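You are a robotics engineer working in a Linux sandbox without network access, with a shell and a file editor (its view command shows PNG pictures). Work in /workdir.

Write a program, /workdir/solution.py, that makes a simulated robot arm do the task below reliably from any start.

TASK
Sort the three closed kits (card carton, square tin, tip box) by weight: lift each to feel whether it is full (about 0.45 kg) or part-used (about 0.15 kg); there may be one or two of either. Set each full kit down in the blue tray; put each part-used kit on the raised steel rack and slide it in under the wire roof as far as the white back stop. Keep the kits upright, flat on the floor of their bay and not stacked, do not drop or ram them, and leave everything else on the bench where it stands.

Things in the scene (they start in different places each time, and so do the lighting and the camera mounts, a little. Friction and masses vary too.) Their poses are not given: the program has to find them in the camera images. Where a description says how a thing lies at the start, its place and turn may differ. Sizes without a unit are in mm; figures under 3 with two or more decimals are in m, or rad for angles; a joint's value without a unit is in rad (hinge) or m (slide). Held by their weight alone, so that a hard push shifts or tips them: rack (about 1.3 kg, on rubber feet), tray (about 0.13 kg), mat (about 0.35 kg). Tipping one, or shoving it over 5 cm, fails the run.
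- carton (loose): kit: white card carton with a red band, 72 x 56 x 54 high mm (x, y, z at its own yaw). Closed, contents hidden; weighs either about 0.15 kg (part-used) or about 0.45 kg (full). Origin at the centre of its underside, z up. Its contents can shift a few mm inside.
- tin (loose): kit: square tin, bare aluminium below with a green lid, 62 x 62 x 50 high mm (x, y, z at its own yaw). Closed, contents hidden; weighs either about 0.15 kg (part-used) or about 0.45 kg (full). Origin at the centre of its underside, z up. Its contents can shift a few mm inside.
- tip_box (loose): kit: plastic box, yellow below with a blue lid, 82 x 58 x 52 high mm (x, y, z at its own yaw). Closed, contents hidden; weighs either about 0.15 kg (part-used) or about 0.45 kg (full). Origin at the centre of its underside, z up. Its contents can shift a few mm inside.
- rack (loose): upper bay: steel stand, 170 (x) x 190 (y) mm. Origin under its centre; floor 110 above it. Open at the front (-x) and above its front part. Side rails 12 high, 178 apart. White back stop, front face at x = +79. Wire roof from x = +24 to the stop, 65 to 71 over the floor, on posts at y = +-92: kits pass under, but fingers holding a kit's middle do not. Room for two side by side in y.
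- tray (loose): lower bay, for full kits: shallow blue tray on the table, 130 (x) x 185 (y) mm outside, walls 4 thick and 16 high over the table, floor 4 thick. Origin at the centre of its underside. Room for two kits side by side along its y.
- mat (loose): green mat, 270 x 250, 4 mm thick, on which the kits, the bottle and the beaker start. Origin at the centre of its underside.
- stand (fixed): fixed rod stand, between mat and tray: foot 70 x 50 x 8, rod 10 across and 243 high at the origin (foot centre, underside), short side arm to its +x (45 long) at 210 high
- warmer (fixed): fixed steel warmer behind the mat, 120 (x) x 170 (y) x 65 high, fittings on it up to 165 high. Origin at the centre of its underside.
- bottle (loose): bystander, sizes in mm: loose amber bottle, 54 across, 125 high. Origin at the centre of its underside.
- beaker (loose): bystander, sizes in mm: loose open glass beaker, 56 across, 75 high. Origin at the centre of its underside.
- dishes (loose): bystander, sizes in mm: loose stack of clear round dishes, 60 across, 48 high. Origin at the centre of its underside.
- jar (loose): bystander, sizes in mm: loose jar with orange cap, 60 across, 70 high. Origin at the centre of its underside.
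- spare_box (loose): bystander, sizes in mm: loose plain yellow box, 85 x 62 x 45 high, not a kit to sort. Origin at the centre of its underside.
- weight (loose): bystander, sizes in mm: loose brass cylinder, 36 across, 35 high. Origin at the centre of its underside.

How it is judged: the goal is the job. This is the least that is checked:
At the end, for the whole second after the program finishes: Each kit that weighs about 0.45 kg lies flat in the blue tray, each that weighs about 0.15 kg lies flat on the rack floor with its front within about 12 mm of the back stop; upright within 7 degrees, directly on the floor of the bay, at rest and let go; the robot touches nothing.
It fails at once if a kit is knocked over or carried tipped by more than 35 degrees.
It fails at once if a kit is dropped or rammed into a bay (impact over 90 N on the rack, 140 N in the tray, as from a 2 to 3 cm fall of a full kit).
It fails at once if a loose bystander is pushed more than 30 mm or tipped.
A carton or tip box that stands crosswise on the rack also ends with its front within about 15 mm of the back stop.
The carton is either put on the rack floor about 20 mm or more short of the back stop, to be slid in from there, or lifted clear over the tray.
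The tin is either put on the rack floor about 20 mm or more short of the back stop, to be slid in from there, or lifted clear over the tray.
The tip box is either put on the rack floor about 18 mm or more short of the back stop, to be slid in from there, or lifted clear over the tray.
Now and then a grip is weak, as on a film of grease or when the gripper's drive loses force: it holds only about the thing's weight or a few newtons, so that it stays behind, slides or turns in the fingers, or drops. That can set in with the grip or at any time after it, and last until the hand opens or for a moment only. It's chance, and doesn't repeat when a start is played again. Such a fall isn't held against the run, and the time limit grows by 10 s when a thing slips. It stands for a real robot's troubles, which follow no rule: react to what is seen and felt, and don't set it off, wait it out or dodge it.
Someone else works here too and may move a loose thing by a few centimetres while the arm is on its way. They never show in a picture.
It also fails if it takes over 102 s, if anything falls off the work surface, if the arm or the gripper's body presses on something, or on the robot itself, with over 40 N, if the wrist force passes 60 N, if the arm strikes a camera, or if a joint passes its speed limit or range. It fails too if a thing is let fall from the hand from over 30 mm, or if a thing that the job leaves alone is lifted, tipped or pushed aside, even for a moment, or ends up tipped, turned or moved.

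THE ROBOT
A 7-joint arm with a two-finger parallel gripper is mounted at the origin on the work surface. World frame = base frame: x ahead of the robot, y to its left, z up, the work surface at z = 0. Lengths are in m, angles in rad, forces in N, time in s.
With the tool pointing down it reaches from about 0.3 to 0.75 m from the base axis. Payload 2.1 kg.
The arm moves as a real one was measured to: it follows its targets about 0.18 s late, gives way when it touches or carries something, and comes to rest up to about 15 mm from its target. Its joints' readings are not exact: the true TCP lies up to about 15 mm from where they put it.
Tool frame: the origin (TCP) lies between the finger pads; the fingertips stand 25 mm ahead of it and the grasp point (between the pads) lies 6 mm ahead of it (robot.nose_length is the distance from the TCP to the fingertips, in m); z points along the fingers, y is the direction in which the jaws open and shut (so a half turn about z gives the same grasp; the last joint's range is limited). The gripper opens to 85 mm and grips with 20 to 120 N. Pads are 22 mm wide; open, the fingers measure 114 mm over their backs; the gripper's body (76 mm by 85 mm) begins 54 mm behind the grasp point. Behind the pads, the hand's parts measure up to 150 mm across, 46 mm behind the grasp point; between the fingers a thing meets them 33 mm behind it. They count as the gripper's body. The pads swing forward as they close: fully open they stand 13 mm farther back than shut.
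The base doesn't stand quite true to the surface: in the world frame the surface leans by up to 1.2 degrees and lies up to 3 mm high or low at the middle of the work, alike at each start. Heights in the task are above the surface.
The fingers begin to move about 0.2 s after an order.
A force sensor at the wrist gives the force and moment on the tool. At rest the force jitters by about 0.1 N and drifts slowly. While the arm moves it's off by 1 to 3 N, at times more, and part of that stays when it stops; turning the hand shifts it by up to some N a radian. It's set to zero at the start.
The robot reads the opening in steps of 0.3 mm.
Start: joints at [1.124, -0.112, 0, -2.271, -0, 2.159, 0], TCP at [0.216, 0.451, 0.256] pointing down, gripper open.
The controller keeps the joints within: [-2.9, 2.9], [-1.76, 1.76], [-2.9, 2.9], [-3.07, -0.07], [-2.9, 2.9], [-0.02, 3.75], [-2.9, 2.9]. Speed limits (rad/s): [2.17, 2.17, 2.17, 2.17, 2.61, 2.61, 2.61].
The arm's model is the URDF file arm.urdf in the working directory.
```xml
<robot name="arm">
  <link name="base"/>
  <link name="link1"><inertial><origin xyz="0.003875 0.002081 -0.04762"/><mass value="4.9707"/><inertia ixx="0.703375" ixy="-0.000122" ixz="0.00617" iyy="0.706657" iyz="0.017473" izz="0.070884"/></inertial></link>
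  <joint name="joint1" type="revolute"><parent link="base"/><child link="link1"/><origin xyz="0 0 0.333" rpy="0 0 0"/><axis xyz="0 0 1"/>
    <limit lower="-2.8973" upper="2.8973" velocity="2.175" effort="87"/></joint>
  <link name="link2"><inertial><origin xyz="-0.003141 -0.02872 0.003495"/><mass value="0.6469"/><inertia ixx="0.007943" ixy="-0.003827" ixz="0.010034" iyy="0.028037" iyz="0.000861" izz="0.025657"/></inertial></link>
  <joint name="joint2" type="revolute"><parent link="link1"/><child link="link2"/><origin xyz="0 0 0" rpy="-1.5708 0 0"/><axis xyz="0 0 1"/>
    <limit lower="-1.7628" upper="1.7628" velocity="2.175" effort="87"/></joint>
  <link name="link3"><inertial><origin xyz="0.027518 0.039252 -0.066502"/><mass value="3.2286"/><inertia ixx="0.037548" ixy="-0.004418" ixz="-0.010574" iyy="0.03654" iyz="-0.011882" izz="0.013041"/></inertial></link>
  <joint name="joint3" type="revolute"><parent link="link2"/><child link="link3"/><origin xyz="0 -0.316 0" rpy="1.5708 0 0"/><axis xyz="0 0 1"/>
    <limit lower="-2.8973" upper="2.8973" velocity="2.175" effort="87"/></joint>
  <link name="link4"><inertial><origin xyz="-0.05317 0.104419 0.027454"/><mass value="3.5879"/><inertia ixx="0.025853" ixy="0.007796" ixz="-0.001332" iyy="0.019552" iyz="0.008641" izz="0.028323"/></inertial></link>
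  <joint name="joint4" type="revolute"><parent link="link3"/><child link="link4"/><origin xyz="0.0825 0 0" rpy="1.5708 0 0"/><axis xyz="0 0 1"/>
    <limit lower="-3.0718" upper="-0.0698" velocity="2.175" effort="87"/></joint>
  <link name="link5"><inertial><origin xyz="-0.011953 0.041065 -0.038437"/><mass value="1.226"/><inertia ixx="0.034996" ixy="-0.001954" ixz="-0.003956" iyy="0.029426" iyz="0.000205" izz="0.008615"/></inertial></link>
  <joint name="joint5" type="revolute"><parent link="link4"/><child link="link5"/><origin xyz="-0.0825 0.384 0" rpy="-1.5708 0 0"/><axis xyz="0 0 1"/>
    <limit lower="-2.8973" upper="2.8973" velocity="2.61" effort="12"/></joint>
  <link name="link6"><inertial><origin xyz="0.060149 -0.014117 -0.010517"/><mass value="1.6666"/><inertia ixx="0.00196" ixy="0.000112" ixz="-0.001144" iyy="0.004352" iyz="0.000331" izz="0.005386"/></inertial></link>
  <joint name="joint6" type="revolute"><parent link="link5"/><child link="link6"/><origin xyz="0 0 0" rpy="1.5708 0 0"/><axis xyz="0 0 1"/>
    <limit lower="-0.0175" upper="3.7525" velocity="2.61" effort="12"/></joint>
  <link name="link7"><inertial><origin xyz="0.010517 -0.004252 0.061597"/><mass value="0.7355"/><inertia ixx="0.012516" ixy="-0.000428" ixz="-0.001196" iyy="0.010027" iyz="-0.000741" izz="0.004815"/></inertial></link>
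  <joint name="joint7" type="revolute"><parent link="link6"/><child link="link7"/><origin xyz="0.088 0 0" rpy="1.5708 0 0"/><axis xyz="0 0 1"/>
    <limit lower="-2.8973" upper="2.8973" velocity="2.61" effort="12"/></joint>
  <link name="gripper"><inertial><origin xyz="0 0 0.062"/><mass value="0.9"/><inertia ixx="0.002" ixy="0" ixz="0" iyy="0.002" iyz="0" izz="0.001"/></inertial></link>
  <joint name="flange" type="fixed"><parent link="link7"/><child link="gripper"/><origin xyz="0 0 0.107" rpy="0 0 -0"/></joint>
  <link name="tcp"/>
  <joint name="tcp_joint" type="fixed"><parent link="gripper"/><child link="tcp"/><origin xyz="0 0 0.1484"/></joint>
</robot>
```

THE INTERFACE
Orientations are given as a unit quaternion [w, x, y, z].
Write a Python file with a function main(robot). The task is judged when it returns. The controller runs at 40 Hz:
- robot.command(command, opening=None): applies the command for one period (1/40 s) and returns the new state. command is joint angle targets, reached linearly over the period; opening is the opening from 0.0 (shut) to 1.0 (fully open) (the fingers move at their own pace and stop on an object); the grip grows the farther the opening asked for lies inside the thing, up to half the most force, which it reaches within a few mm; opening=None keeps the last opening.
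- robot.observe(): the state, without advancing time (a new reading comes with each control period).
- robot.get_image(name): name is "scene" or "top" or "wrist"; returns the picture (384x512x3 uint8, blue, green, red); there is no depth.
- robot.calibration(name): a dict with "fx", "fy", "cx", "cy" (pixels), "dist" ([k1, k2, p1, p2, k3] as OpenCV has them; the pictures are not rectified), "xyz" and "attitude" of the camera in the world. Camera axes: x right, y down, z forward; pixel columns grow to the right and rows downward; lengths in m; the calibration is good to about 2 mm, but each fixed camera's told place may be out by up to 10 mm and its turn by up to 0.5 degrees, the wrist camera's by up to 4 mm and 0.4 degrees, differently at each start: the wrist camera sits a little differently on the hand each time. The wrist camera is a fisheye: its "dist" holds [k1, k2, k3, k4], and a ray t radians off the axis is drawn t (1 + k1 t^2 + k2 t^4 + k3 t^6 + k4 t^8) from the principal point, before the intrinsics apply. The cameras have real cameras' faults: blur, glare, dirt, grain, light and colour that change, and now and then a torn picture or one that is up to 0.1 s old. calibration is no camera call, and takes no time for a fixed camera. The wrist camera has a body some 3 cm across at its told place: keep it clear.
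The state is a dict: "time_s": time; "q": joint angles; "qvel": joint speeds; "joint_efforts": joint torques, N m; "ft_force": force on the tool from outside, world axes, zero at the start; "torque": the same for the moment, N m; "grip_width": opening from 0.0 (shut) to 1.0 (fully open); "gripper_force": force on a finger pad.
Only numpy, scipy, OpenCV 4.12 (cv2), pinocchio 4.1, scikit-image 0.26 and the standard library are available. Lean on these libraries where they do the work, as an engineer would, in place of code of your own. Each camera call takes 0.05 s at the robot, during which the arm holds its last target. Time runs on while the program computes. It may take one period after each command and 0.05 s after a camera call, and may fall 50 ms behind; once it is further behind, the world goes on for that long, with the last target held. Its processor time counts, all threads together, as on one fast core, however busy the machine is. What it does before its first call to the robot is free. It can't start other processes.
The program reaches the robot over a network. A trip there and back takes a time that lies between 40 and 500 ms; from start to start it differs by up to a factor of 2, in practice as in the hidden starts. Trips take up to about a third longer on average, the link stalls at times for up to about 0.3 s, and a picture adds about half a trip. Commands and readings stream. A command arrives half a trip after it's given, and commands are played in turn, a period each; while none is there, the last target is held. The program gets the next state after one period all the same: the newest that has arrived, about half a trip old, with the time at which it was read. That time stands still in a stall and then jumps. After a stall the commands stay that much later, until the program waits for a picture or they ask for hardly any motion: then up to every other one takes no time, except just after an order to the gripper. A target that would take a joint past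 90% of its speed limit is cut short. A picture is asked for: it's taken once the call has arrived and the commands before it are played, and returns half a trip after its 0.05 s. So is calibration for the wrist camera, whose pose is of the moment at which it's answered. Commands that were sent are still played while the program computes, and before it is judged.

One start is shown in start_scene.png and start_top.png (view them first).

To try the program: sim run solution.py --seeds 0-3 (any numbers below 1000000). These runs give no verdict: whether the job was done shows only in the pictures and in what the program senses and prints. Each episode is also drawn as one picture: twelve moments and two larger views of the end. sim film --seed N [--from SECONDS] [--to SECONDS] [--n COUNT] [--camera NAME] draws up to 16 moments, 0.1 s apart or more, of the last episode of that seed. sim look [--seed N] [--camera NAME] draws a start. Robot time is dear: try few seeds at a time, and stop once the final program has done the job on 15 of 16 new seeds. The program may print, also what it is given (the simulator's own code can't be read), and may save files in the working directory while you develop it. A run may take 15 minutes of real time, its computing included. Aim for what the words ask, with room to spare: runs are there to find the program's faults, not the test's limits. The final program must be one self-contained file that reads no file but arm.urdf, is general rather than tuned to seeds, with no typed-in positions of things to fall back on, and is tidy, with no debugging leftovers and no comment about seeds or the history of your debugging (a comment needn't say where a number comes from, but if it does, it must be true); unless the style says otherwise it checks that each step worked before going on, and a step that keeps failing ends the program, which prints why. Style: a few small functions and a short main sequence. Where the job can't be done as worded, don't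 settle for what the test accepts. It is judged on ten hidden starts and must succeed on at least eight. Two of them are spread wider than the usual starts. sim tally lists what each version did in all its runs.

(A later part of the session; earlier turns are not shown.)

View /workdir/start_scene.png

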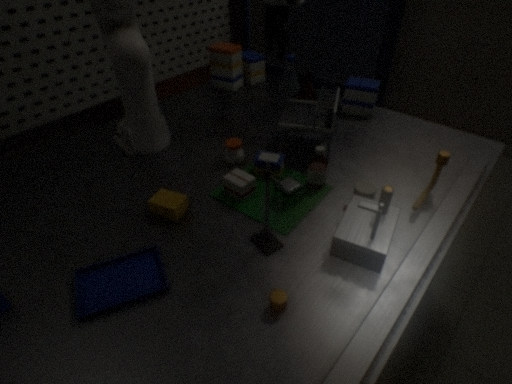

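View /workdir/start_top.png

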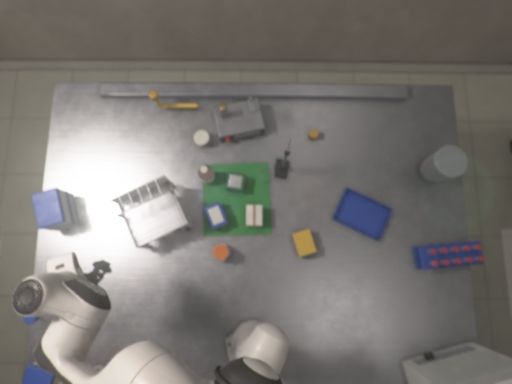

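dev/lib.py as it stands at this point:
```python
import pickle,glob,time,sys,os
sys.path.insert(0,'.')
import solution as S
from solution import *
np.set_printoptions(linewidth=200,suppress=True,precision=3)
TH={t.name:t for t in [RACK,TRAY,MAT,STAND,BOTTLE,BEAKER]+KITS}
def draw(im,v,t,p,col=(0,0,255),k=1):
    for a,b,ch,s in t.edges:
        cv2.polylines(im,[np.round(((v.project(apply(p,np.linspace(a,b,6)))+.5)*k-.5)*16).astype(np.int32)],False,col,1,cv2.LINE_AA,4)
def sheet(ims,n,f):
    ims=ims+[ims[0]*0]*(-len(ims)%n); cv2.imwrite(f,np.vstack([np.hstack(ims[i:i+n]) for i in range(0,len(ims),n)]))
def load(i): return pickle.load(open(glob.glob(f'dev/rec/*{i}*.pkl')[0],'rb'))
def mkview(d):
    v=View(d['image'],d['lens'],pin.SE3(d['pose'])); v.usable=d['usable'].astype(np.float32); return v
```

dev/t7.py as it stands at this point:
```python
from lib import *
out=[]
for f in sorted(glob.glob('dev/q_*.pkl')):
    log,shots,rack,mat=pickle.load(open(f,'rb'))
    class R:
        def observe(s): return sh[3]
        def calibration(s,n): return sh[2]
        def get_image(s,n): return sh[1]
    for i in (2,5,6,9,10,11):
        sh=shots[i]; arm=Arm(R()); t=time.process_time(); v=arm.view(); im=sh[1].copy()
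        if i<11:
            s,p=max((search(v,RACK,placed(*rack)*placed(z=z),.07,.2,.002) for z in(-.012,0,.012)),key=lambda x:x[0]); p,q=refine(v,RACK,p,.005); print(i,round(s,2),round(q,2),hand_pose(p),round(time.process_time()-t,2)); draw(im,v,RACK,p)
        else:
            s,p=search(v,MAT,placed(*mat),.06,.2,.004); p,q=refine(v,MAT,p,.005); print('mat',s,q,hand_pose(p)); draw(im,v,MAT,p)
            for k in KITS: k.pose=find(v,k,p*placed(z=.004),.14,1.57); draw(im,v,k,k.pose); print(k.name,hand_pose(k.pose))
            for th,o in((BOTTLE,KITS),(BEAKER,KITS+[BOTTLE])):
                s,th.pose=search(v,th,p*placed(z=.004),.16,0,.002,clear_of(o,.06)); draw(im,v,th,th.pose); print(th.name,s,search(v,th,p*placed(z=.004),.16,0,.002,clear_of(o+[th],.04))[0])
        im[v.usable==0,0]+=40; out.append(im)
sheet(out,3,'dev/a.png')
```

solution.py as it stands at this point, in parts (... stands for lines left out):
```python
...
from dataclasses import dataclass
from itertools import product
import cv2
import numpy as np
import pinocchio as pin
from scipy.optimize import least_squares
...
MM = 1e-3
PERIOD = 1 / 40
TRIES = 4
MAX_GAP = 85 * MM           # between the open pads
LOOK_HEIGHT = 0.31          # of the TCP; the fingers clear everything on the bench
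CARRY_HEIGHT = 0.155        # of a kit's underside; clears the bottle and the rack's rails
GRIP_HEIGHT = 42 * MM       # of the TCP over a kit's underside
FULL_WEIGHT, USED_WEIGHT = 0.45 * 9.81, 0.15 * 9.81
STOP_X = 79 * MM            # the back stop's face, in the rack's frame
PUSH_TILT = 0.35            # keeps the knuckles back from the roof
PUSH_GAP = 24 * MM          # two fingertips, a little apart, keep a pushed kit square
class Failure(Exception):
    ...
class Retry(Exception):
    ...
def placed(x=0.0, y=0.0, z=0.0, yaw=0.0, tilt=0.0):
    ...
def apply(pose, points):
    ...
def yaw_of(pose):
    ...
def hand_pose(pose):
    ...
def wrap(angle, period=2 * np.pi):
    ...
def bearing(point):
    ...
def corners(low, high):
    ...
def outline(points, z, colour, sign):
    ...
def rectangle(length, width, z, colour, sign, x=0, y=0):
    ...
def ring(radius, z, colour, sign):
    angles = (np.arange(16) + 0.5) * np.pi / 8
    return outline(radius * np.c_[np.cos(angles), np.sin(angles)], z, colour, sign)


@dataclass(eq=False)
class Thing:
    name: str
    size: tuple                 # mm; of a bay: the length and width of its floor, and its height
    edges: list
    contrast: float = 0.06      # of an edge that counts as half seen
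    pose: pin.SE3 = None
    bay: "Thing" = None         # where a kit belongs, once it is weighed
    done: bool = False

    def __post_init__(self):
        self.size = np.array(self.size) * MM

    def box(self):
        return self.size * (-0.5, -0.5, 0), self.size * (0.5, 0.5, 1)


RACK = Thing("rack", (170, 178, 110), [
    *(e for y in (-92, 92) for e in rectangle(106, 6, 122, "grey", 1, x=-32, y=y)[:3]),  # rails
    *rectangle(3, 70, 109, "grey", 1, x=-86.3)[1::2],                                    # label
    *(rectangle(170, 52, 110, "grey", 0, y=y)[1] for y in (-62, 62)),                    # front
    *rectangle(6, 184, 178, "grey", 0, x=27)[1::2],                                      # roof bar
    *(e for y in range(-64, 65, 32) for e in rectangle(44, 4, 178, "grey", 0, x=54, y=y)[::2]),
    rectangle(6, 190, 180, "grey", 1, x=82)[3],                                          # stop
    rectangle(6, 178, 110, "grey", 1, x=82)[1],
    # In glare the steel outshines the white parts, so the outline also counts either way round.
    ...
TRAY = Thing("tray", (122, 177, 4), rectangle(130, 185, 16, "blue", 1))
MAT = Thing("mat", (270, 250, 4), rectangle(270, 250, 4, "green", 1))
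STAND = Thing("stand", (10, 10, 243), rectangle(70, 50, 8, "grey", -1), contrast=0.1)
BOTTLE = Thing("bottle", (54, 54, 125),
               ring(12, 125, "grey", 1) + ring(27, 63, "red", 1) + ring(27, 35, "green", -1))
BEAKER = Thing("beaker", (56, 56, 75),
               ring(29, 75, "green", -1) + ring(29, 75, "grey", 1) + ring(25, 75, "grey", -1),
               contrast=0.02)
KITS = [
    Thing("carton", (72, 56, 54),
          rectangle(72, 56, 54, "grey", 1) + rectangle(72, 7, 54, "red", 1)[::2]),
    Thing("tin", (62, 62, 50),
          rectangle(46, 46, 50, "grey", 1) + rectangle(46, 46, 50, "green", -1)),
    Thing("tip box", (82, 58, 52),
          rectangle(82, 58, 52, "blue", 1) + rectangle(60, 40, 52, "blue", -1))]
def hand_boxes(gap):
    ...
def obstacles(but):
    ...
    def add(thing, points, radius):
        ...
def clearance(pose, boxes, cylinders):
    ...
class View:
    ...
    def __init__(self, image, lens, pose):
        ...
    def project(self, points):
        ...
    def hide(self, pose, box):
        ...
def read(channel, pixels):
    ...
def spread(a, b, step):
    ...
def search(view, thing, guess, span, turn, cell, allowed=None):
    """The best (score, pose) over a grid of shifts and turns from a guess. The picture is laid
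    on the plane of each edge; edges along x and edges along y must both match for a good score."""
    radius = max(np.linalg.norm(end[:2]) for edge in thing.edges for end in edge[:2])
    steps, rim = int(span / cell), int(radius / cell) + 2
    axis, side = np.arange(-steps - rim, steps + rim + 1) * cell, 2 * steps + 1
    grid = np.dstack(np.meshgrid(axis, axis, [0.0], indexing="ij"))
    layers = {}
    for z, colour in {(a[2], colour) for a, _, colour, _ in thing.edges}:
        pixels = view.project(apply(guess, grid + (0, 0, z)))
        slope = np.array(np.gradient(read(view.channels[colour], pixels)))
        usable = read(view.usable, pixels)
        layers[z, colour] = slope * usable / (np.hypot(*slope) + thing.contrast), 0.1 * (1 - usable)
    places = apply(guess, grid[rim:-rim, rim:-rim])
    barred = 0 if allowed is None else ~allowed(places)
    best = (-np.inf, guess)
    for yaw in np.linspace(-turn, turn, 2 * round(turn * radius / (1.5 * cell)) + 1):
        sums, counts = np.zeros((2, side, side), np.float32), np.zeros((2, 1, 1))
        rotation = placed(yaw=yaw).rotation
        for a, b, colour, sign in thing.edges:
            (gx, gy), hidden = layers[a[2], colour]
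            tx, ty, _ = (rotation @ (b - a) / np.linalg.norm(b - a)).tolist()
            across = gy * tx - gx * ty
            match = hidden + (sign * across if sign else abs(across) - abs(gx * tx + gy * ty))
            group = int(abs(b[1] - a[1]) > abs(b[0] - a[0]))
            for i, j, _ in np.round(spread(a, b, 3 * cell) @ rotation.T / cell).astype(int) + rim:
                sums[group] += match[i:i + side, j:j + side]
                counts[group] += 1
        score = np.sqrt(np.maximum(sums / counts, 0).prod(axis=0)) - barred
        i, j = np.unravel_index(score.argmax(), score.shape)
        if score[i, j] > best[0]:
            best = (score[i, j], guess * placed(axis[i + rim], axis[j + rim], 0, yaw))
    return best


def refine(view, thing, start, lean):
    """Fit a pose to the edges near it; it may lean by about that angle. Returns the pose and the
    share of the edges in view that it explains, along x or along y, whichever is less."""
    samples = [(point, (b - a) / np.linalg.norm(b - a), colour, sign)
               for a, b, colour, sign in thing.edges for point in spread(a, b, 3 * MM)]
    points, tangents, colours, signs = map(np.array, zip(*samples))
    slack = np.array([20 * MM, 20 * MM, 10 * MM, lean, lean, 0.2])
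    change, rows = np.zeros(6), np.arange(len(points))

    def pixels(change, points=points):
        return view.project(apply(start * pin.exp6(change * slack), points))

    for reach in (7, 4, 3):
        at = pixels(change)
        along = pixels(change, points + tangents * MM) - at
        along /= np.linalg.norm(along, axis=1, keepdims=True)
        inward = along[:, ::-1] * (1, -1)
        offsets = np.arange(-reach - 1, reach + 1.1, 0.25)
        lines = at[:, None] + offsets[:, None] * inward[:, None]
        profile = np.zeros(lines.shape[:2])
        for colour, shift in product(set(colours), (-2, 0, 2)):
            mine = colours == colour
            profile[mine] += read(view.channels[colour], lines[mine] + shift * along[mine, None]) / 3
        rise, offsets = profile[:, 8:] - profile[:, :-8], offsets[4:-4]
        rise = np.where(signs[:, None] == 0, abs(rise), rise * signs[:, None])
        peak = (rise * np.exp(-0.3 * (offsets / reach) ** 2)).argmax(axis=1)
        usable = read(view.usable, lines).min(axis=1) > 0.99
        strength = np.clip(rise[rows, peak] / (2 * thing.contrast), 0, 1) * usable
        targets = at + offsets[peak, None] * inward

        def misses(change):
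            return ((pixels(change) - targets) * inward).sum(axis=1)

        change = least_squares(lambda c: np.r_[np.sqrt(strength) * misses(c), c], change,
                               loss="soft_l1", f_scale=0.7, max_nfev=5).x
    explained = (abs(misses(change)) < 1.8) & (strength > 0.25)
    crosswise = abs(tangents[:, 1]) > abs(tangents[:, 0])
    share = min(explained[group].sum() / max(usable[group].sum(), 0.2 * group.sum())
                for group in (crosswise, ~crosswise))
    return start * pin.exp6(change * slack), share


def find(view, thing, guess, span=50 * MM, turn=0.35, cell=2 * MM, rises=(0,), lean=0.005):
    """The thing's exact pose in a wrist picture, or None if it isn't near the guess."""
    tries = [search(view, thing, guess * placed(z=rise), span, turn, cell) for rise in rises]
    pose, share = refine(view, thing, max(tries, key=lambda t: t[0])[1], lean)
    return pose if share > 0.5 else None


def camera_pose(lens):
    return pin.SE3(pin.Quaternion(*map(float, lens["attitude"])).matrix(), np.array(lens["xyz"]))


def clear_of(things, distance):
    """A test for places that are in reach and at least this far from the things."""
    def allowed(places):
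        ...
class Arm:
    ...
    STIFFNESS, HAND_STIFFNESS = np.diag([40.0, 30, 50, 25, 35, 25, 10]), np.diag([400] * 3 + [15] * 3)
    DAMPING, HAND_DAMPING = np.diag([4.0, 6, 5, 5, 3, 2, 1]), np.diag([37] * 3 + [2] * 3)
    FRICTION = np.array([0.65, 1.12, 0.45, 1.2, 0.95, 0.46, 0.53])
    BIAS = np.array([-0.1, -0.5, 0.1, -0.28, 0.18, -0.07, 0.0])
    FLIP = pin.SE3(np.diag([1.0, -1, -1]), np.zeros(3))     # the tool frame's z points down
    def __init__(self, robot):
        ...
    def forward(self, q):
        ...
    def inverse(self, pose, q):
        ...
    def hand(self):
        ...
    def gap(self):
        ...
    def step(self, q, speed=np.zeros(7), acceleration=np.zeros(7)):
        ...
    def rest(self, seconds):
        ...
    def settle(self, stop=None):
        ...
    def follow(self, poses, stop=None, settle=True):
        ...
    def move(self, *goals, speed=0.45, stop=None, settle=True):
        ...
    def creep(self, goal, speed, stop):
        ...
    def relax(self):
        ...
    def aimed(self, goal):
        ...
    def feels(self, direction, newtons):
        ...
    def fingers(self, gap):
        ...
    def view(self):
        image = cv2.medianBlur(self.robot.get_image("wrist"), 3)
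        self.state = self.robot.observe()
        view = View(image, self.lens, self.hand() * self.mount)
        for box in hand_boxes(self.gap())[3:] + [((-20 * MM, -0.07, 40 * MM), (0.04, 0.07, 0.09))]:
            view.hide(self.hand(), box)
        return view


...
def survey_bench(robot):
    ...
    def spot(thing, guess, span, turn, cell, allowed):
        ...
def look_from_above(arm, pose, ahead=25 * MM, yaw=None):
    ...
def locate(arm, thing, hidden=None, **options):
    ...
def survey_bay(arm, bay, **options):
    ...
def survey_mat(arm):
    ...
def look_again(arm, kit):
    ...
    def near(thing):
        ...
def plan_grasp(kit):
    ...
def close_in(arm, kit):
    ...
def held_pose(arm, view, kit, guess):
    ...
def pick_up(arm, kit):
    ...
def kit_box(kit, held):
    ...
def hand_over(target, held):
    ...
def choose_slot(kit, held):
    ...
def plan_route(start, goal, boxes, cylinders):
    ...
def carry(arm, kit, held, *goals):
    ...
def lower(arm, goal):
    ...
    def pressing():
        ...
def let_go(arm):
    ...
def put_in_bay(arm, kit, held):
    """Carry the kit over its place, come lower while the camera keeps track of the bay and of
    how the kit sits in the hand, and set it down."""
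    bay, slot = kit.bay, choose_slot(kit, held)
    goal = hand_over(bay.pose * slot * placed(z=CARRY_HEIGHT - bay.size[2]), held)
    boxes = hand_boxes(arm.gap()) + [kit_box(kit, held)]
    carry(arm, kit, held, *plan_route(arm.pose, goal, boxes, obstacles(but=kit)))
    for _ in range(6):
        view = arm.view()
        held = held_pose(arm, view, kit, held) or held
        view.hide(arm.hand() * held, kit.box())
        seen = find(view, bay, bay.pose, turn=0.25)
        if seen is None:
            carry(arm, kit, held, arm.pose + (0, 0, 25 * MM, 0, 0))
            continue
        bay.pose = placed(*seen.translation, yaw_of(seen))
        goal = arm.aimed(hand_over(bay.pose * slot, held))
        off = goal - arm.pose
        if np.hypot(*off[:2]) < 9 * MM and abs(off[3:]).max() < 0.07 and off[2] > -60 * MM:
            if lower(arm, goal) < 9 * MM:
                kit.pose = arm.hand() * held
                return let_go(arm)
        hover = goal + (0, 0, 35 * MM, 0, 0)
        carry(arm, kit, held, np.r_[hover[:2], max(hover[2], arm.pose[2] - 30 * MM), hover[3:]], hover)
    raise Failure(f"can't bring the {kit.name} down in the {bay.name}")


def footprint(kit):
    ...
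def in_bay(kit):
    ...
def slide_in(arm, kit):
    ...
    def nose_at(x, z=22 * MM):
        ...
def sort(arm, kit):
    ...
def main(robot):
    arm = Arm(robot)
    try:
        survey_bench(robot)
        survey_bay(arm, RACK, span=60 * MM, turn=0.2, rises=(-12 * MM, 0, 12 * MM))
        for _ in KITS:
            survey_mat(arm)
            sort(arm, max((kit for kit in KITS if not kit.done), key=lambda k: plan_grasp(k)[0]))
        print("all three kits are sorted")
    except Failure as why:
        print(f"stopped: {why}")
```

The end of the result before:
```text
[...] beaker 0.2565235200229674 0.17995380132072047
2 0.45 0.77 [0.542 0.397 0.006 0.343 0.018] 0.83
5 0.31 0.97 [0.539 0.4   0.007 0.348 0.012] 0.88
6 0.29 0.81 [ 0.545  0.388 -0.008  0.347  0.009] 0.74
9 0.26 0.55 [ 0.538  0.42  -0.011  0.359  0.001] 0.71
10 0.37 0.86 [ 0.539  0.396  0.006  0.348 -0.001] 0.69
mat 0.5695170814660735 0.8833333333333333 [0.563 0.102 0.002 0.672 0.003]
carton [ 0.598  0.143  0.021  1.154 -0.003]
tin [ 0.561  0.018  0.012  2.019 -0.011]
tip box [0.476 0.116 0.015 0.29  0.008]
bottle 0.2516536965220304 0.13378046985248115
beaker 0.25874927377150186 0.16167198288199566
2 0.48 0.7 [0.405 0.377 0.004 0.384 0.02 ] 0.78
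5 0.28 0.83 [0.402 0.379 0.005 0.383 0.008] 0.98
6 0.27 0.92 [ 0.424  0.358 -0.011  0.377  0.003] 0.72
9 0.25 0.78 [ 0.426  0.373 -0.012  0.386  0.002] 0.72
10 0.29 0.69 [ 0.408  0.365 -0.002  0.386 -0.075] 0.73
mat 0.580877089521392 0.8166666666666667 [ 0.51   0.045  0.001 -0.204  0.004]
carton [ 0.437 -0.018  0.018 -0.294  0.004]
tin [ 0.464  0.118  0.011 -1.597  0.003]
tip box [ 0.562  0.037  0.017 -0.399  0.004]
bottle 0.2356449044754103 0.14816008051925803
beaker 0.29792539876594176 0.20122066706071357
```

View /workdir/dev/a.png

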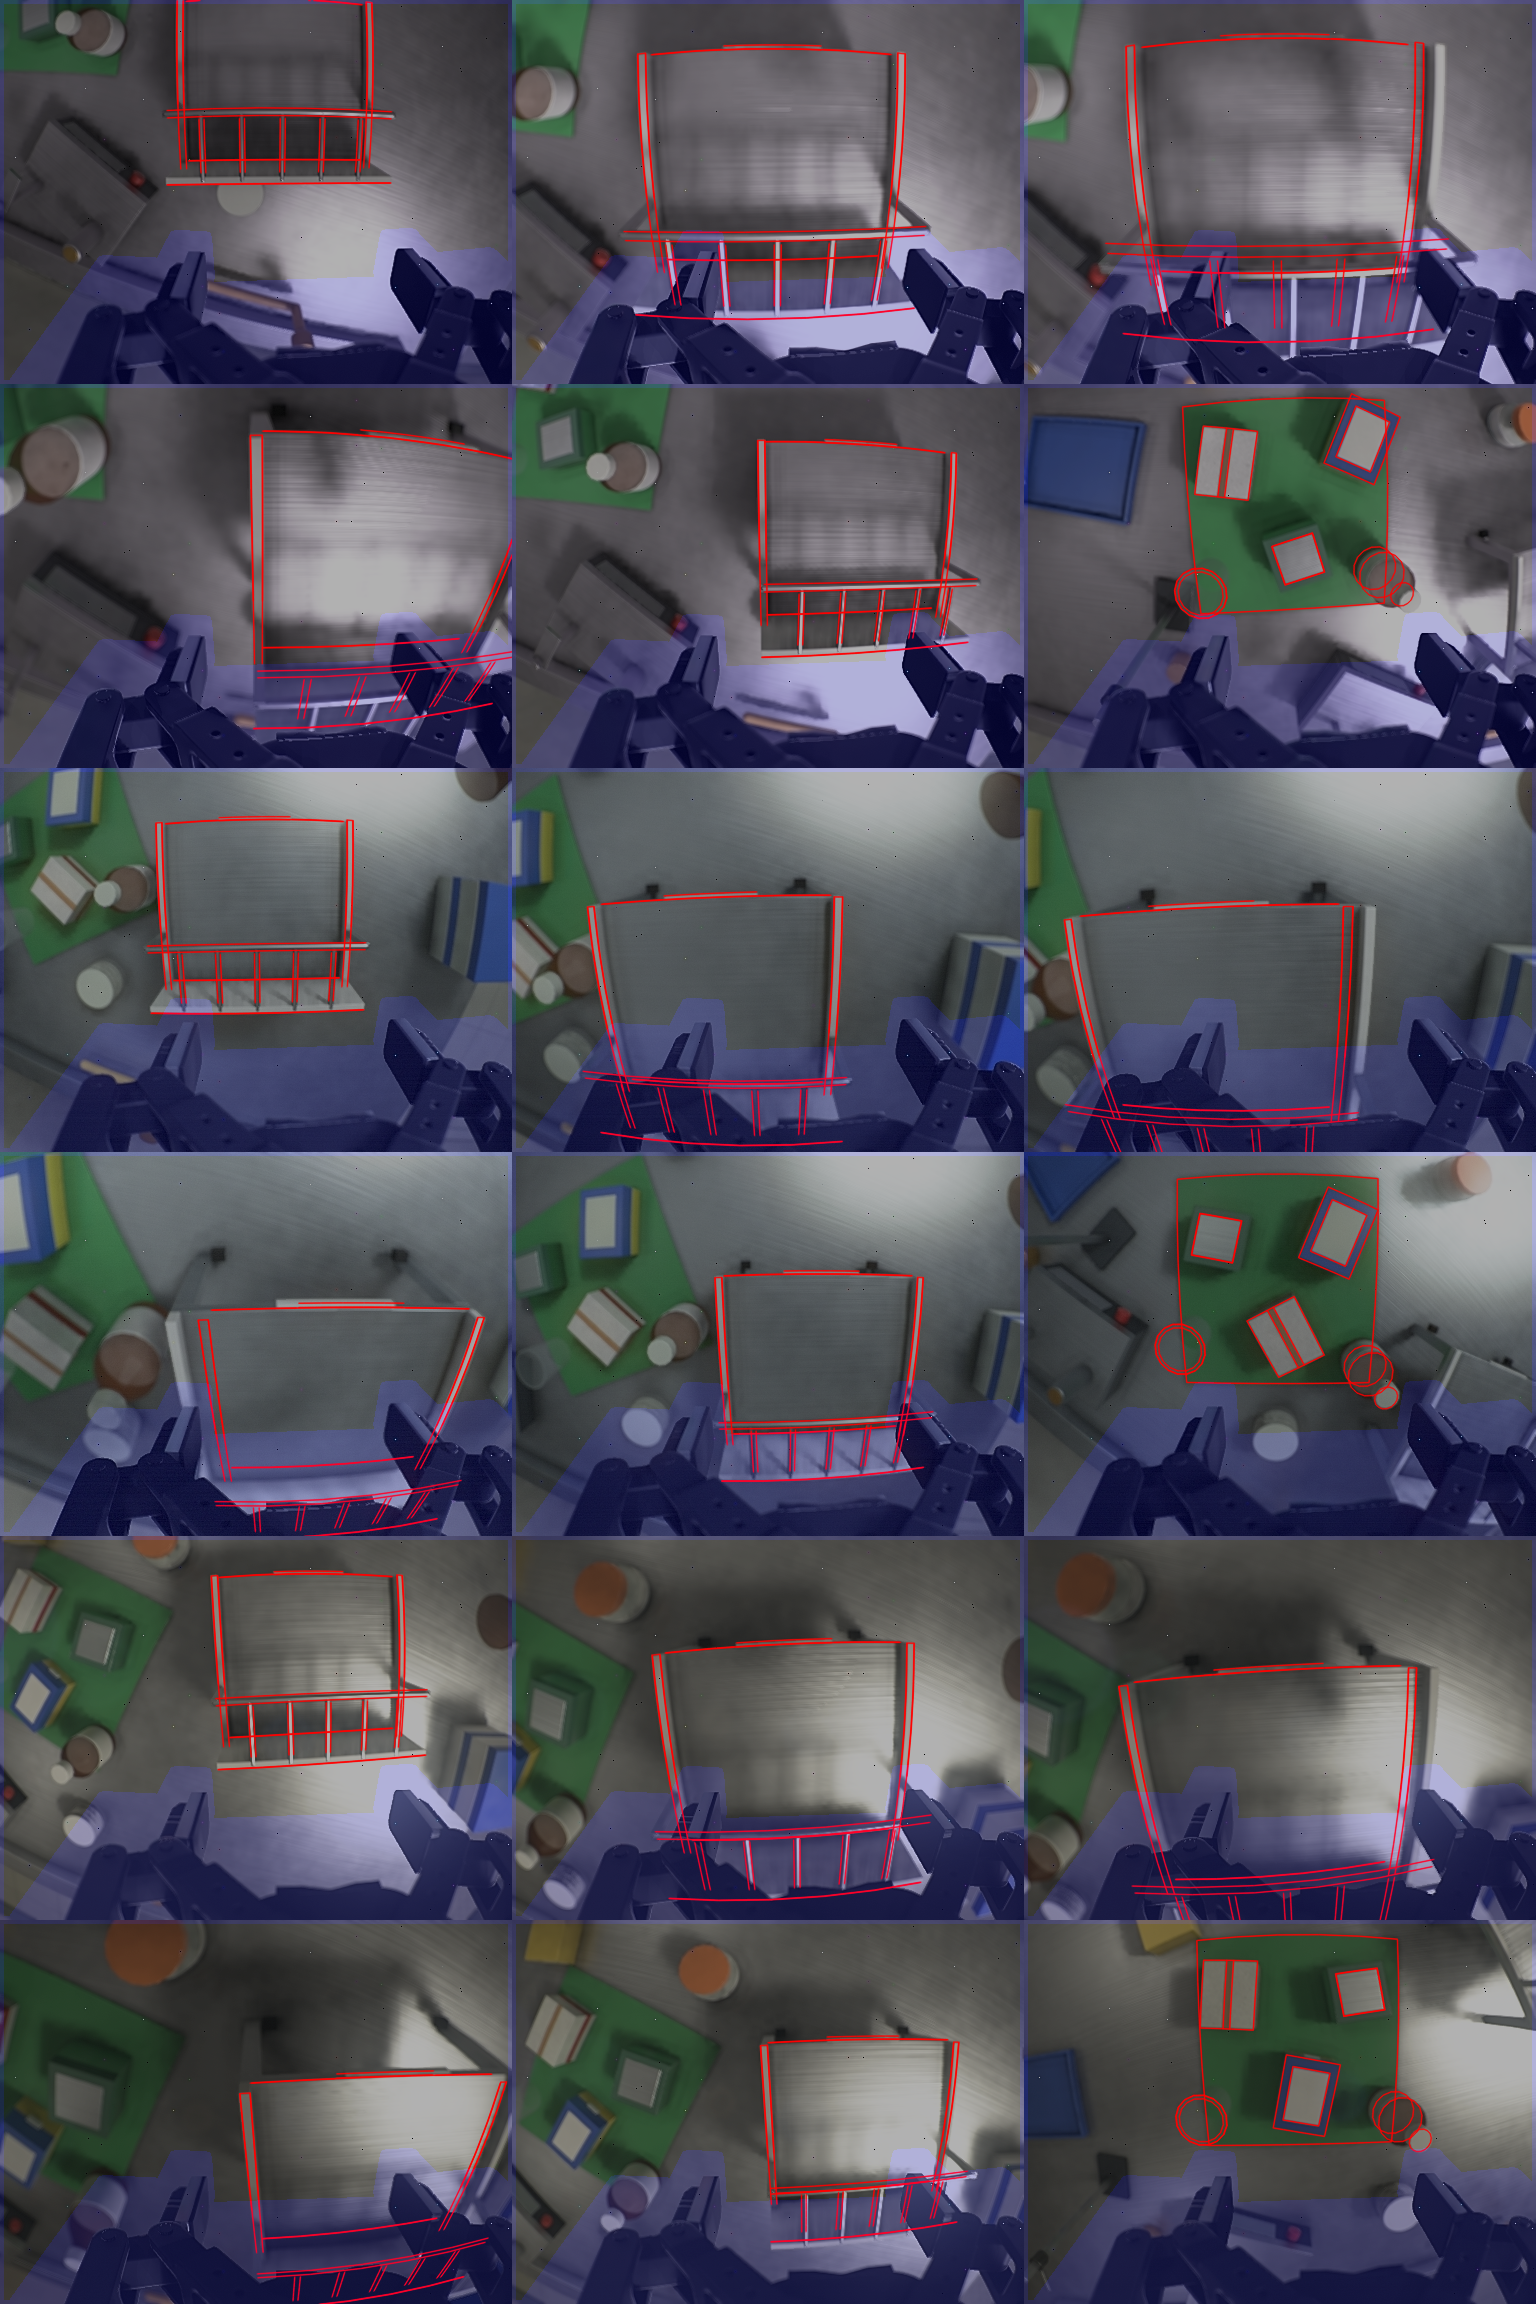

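```bash
cd /workdir; python - <<'E'
s=open('solution.py').read()
a=s.index('    layers = {}\n'); b=s.index('def refine')
s=s[:a]+'''    layers = {}
    for z, colour in {(a[2], colour) for a, _, colour, _ in thing.edges}:
        pixels = view.project(apply(guess, grid + (0, 0, z)))
        slope = np.array(np.gradient(read(view.channels[colour], pixels)))
        usable = read(view.usable, pixels)
        layers[z, colour] = np.array([*slope * usable / (np.hypot(*slope) + thing.contrast), usable])
    barred = 0 if allowed is None else ~allowed(apply(guess, grid[rim:-rim, rim:-rim]))
    strokes = [(spread(a, b, 3 * cell) / cell, (b - a) / np.linalg.norm(b - a), a[2], colour, sign)
               for a, b, colour, sign in thing.edges]
    best = (-np.inf, guess)
    for yaw in np.linspace(-turn, turn, 2 * round(turn * radius / (1.5 * cell)) + 1):
        sums, counts = np.zeros((2, 2, side, side), np.float32), np.zeros((2, 1, 1))
        rotation = placed(yaw=yaw).rotation[:2]
        for points, tangent, z, colour, sign in strokes:
            cells = np.round(points @ rotation.T).astype(int) + rim
            low, high = cells.min(axis=0), cells.max(axis=0) + side
            gx, gy, usable = layers[z, colour][:, low[0]:high[0], low[1]:high[1]]
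            tx, ty = (rotation @ tangent).tolist()
            across = gy * tx - gx * ty
            match = np.array([sign * across if sign else abs(across) - abs(gx * tx + gy * ty), usable])
            group = int(abs(tangent[1]) > abs(tangent[0]))
            counts[group] += len(cells)
            for i, j in (cells - low).tolist():
                sums[group] += match[:, i:i + side, j:j + side]
        means = np.maximum(sums[:, 0], 0) / (0.8 * sums[:, 1] + 0.2 * counts)
        score = np.sqrt(means.prod(axis=0)) - barred
        i, j = np.unravel_index(score.argmax(), score.shape)
        if score[i, j] > best[0]:
            best = (score[i, j], guess * placed(axis[i + rim], axis[j + rim], 0, yaw))
    return best


'''+s[b:]
a=s.index('def find('); b=s.index('def camera_pose')
s=s[:a]+'''def find(view, thing, guess, span=50 * MM, turn=0.35, cell=2 * MM, rises=(), lean=0.005):
    """The thing's exact pose in a wrist picture, or None if it isn't near the guess."""
    best = search(view, thing, guess, span, turn, cell)
    others = [search(view, thing, best[1] * placed(z=rise * MM), 14 * MM, 0.025, cell)
              for rise in rises]
    pose, share = refine(view, thing, max([best, *others], key=lambda match: match[0])[1], lean)
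    return pose if share > 0.5 else None


'''+s[b:]
s=s.replace("[((-20 * MM, -0.07, 40 * MM), (0.04, 0.07, 0.09))]","[np.array([(-8, -70, 45), (40, 70, 90)]) * MM]")
s=s.replace("rises=(-12 * MM, 0, 12 * MM)","rises=(-16, -8, 8, 16)").replace("seen = find(view, bay, bay.pose, turn=0.25)","seen = find(view, bay, bay.pose, turn=0.25, rises=(-5, 5))")
open('solution.py','w').write(s)
t=open('dev/t7.py').read()
t=t.replace("s,p=max((search(v,RACK,placed(*rack)*placed(z=z),.07,.2,.002) for z in(-.012,0,.012)),key=lambda x:x[0]);","s,p=search(v,RACK,placed(*rack),.07,.2,.002); s,p=max([(s,p)]+[search(v,RACK,p*placed(z=z*MM),.014,.025,.002) for z in(-10,-5,5,10)],key=lambda x:x[0]);")
open('dev/t7.py','w').write(t)
E
OMP_NUM_THREADS=1 python dev/t7.py
cat > dev/run.sh <<'E'
cd /workdir; cat solution.py dev/hook.py > dev/try.py; sim run dev/try.py --seeds $1
E
cat > dev/show.py <<'E'
from lib import *
r=load(sys.argv[1]); out=[]
t0,t1=(float(sys.argv[2]),float(sys.argv[3])) if len(sys.argv)>2 else (0,999)
print([(round(t,1),n) for t,n,_ in r['calls']])
for i,d in enumerate(r['views']):
    if not t0<=d['t']<=t1: continue
    v=mkview(d); im=d['image'].copy(); txt=[f"{i} t={d['t']:.1f}"]; sc=0
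    for k,j,n,p,q,g in r['fits']:
        if j!=i: continue
        if k=='s': sc=q
        if k=='r' or n in('bottle','beaker') or i==0:
            draw(im,v,TH[n],pin.SE3(p),(0,0,255) if q>.5 or k=='s' else (255,0,255)); txt.append(f'{n} {sc:.2f} {q:.2f}'); print(i,f"{d['t']:.1f}",txt[-1],hand_pose(pin.SE3(p)),'camz %.3f'%d['pose'][2,3])
    im[v.usable==0,0]//=2
    for k,x in enumerate(txt): cv2.putText(im,x,(5,14+13*k),0,.42,(0,255,255),1,cv2.LINE_AA)
    out.append(im)
sheet(out,4,'dev/a.png')
E
```

```text
2 0.49 0.68 [0.582 0.212 0.005 0.335 0.01 ] 0.36
5 0.48 0.69 [0.569 0.236 0.007 0.337 0.008] 0.29
6 0.44 0.66 [ 0.567  0.236  0.005  0.338 -0.01 ] 0.31
9 0.33 0.71 [0.567 0.239 0.006 0.339 0.023] 0.3
10 0.49 0.56 [ 0.568  0.234  0.004  0.339 -0.   ] 0.29
mat 0.598946736626273 0.8111111111111111 [ 0.51  -0.139  0.004  0.16   0.   ]
carton [ 0.466 -0.214  0.02  -0.026  0.005]
tin [ 0.561 -0.126  0.014 -1.137  0.022]
tip box [ 0.422 -0.075  0.018 -0.251  0.012]
bottle 0.16264804610953917 0.1596821020663576
beaker 0.2708955773742265 0.2113318962554887
2 0.55 0.78 [0.542 0.396 0.006 0.342 0.018] 0.28
5 0.6 0.96 [0.538 0.401 0.007 0.347 0.004] 0.27
6 0.56 0.99 [0.539 0.4   0.007 0.35  0.013] 0.27
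9 0.52 0.8 [0.535 0.402 0.007 0.353 0.007] 0.28
10 0.62 0.86 [0.541 0.398 0.007 0.346 0.023] 0.3
mat 0.5695170610103854 0.8833333333333333 [0.563 0.102 0.002 0.672 0.003]
carton [ 0.598  0.143  0.021  1.154 -0.003]
tin [ 0.561  0.018  0.012  2.019 -0.011]
tip box [0.476 0.116 0.015 0.29  0.008]
bottle 0.25165369640195756 0.12820961314481008
beaker 0.2587492648932734 0.1707216522344503
2 0.5 0.72 [0.405 0.377 0.004 0.384 0.019] 0.29
5 0.46 0.71 [ 0.398  0.377  0.004  0.381 -0.028] 0.28
6 0.41 0.94 [ 0.425  0.361 -0.011  0.385  0.017] 0.29
9 0.41 0.8 [0.415 0.372 0.006 0.394 0.001] 0.27
10 0.45 0.67 [ 0.411  0.362  0.002  0.384 -0.073] 0.27
mat 0.5808770686576796 0.8166666666666667 [ 0.51   0.045  0.001 -0.204  0.004]
carton [ 0.437 -0.018  0.018 -0.294  0.004]
tin [ 0.464  0.118  0.011 -1.597  0.003]
tip box [ 0.562  0.037  0.017 -0.399  0.004]
bottle 0.23784997770303962 0.1612250334775815
beaker 0.2979253885434986 0.2846187139397245
```

```bash
cd /workdir; python - <<'E'
s=open('solution.py').read()
s=s.replace('''        change = least_squares(lambda c: np.r_[np.sqrt(strength) * misses(c), c], change,
                               loss="soft_l1", f_scale=0.7, max_nfev=5).x
''','''        def costs(change):      # far misses count for little; the slack stays a plain spring
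            return np.r_[0.4 * np.sqrt(strength) * np.arcsinh(1.5 * misses(change)), change]

        change = least_squares(costs, change, max_nfev=6).x
''')
s=s.replace('''    *rectangle(3, 70, 109''','''    *rectangle(106, 178, 110, "grey", 1, x=-32)[::2],                                    # their feet
    *rectangle(3, 70, 109''')
open('solution.py','w').write(s)
E
OMP_NUM_THREADS=1 python dev/t7.py | grep -v '^[a-z]'; bash dev/run.sh 0-1
```

```text
2 0.47 0.7 [0.582 0.213 0.004 0.338 0.008] 0.32
5 0.46 0.61 [0.568 0.237 0.006 0.335 0.001] 0.3
6 0.42 0.74 [0.568 0.238 0.006 0.334 0.006] 0.3
9 0.27 0.65 [0.565 0.239 0.007 0.339 0.003] 0.3
10 0.42 0.59 [ 0.567  0.235  0.004  0.339 -0.   ] 0.3
2 0.48 0.77 [0.541 0.397 0.005 0.345 0.008] 0.32
5 0.54 0.79 [0.538 0.4   0.007 0.347 0.002] 0.33
6 0.47 0.8 [0.538 0.4   0.007 0.351 0.005] 0.36
9 0.47 0.72 [0.535 0.404 0.004 0.354 0.001] 0.35
10 0.53 0.84 [0.54  0.398 0.006 0.347 0.015] 0.32
2 0.44 0.74 [0.404 0.377 0.004 0.384 0.011] 0.32
5 0.44 0.6 [ 0.4    0.381  0.     0.381 -0.003] 0.32
6 0.38 0.74 [0.417 0.37  0.004 0.382 0.001] 0.31
9 0.36 0.75 [0.415 0.372 0.006 0.393 0.001] 0.32
10 0.4 0.66 [0.418 0.367 0.005 0.388 0.002] 0.31
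seed 0: ran (22.78 s, 1.16 s of it while the program computed)
  peaks (forces smoothed over 0.04 s; joint_speed as a share of its limit): {'wrist_N': 2.17, 'joint_speed': 0.48}
  printed:
      6.2 grasp carton room 51 gap 80 [0. 0.]
    carton: it is not where it was
      10.2 grasp carton room 55 gap 80 [0. 0.]
    carton: it is not where it was
      13.9 grasp carton room 55 gap 80 [0. 0.]
    carton: it is not where it was
      17.6 grasp carton room 55 gap 80 [0. 0.]
    carton: it is not where it was
    stopped: the carton is not in its place after 4 tries
    REC 19827_12710 t 21.2
seed 1: ran (68.6 s, 2.08 s of it while the program computed)
  peaks (forces smoothed over 0.04 s; joint_speed as a share of its limit): {'wrist_N': 10.25, 'joint_speed': 0.64}
  printed:
      5.7 grasp tip box room 37 gap 82 [0. 0.]
      11.4 held ([1.7, -3.0, -44.4], [-1.1, -1.1, 0.1])
    tip box: 0.18 kg, goes to the rack
      13.8 held ([2.6, 0.1, -44.9], [-1.2, -1.4, 0.0])
      15.6 touch 4.0 F 1.3
      22.3 tip box footprint [[-6, -74, 114], [76, -16, 166]]
      24.2 grasp tin room 43 gap 85 [0. 0.]
      29.2 held None
      30.1 touch 29.1 F 3.0
    tin: it did not come up cleanly (0.2 N)
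      32.2 grasp tin room 32 gap 85 [0. 0.]
      37.9 held ([0.2, -0.5, -43.5], [-2.0, 0.0, -0.4])
    tin: 0.17 kg, goes to the rack
      41.5 held ([0.8, 0.4, -44.3], [-1.7, 0.0, -0.6])
      43.3 touch 1.6 F 3.2
      50.1 tin footprint [[13, 16, 119], [75, 78, 169]]
      52.0 grasp carton room 14 gap 80 [6. 0.]
      57.5 held ([-4.1, 1.3, -45.0], [-0.3, -0.6, 0.3])
    carton: 0.51 kg, goes to the tray
      61.8 held ([-10.2, -0.4, -44.7], [-0.8, -1.2, 0.2])
      63.3 held ([-9.7, -0.8, -44.8], [-1.0, -1.9, 0.1])
      64.8 touch 4.6 F -2.4
      66.9 carton footprint [[-32, -76, 15], [41, -20, 69]]
    all three kits are sorted
    REC 19929_12709 t 66.9083
seed 0 drawn, picture: /workdir/pics/film_7_0.png
seed 1 drawn, picture: /workdir/pics/film_7_1.png
2 run
```

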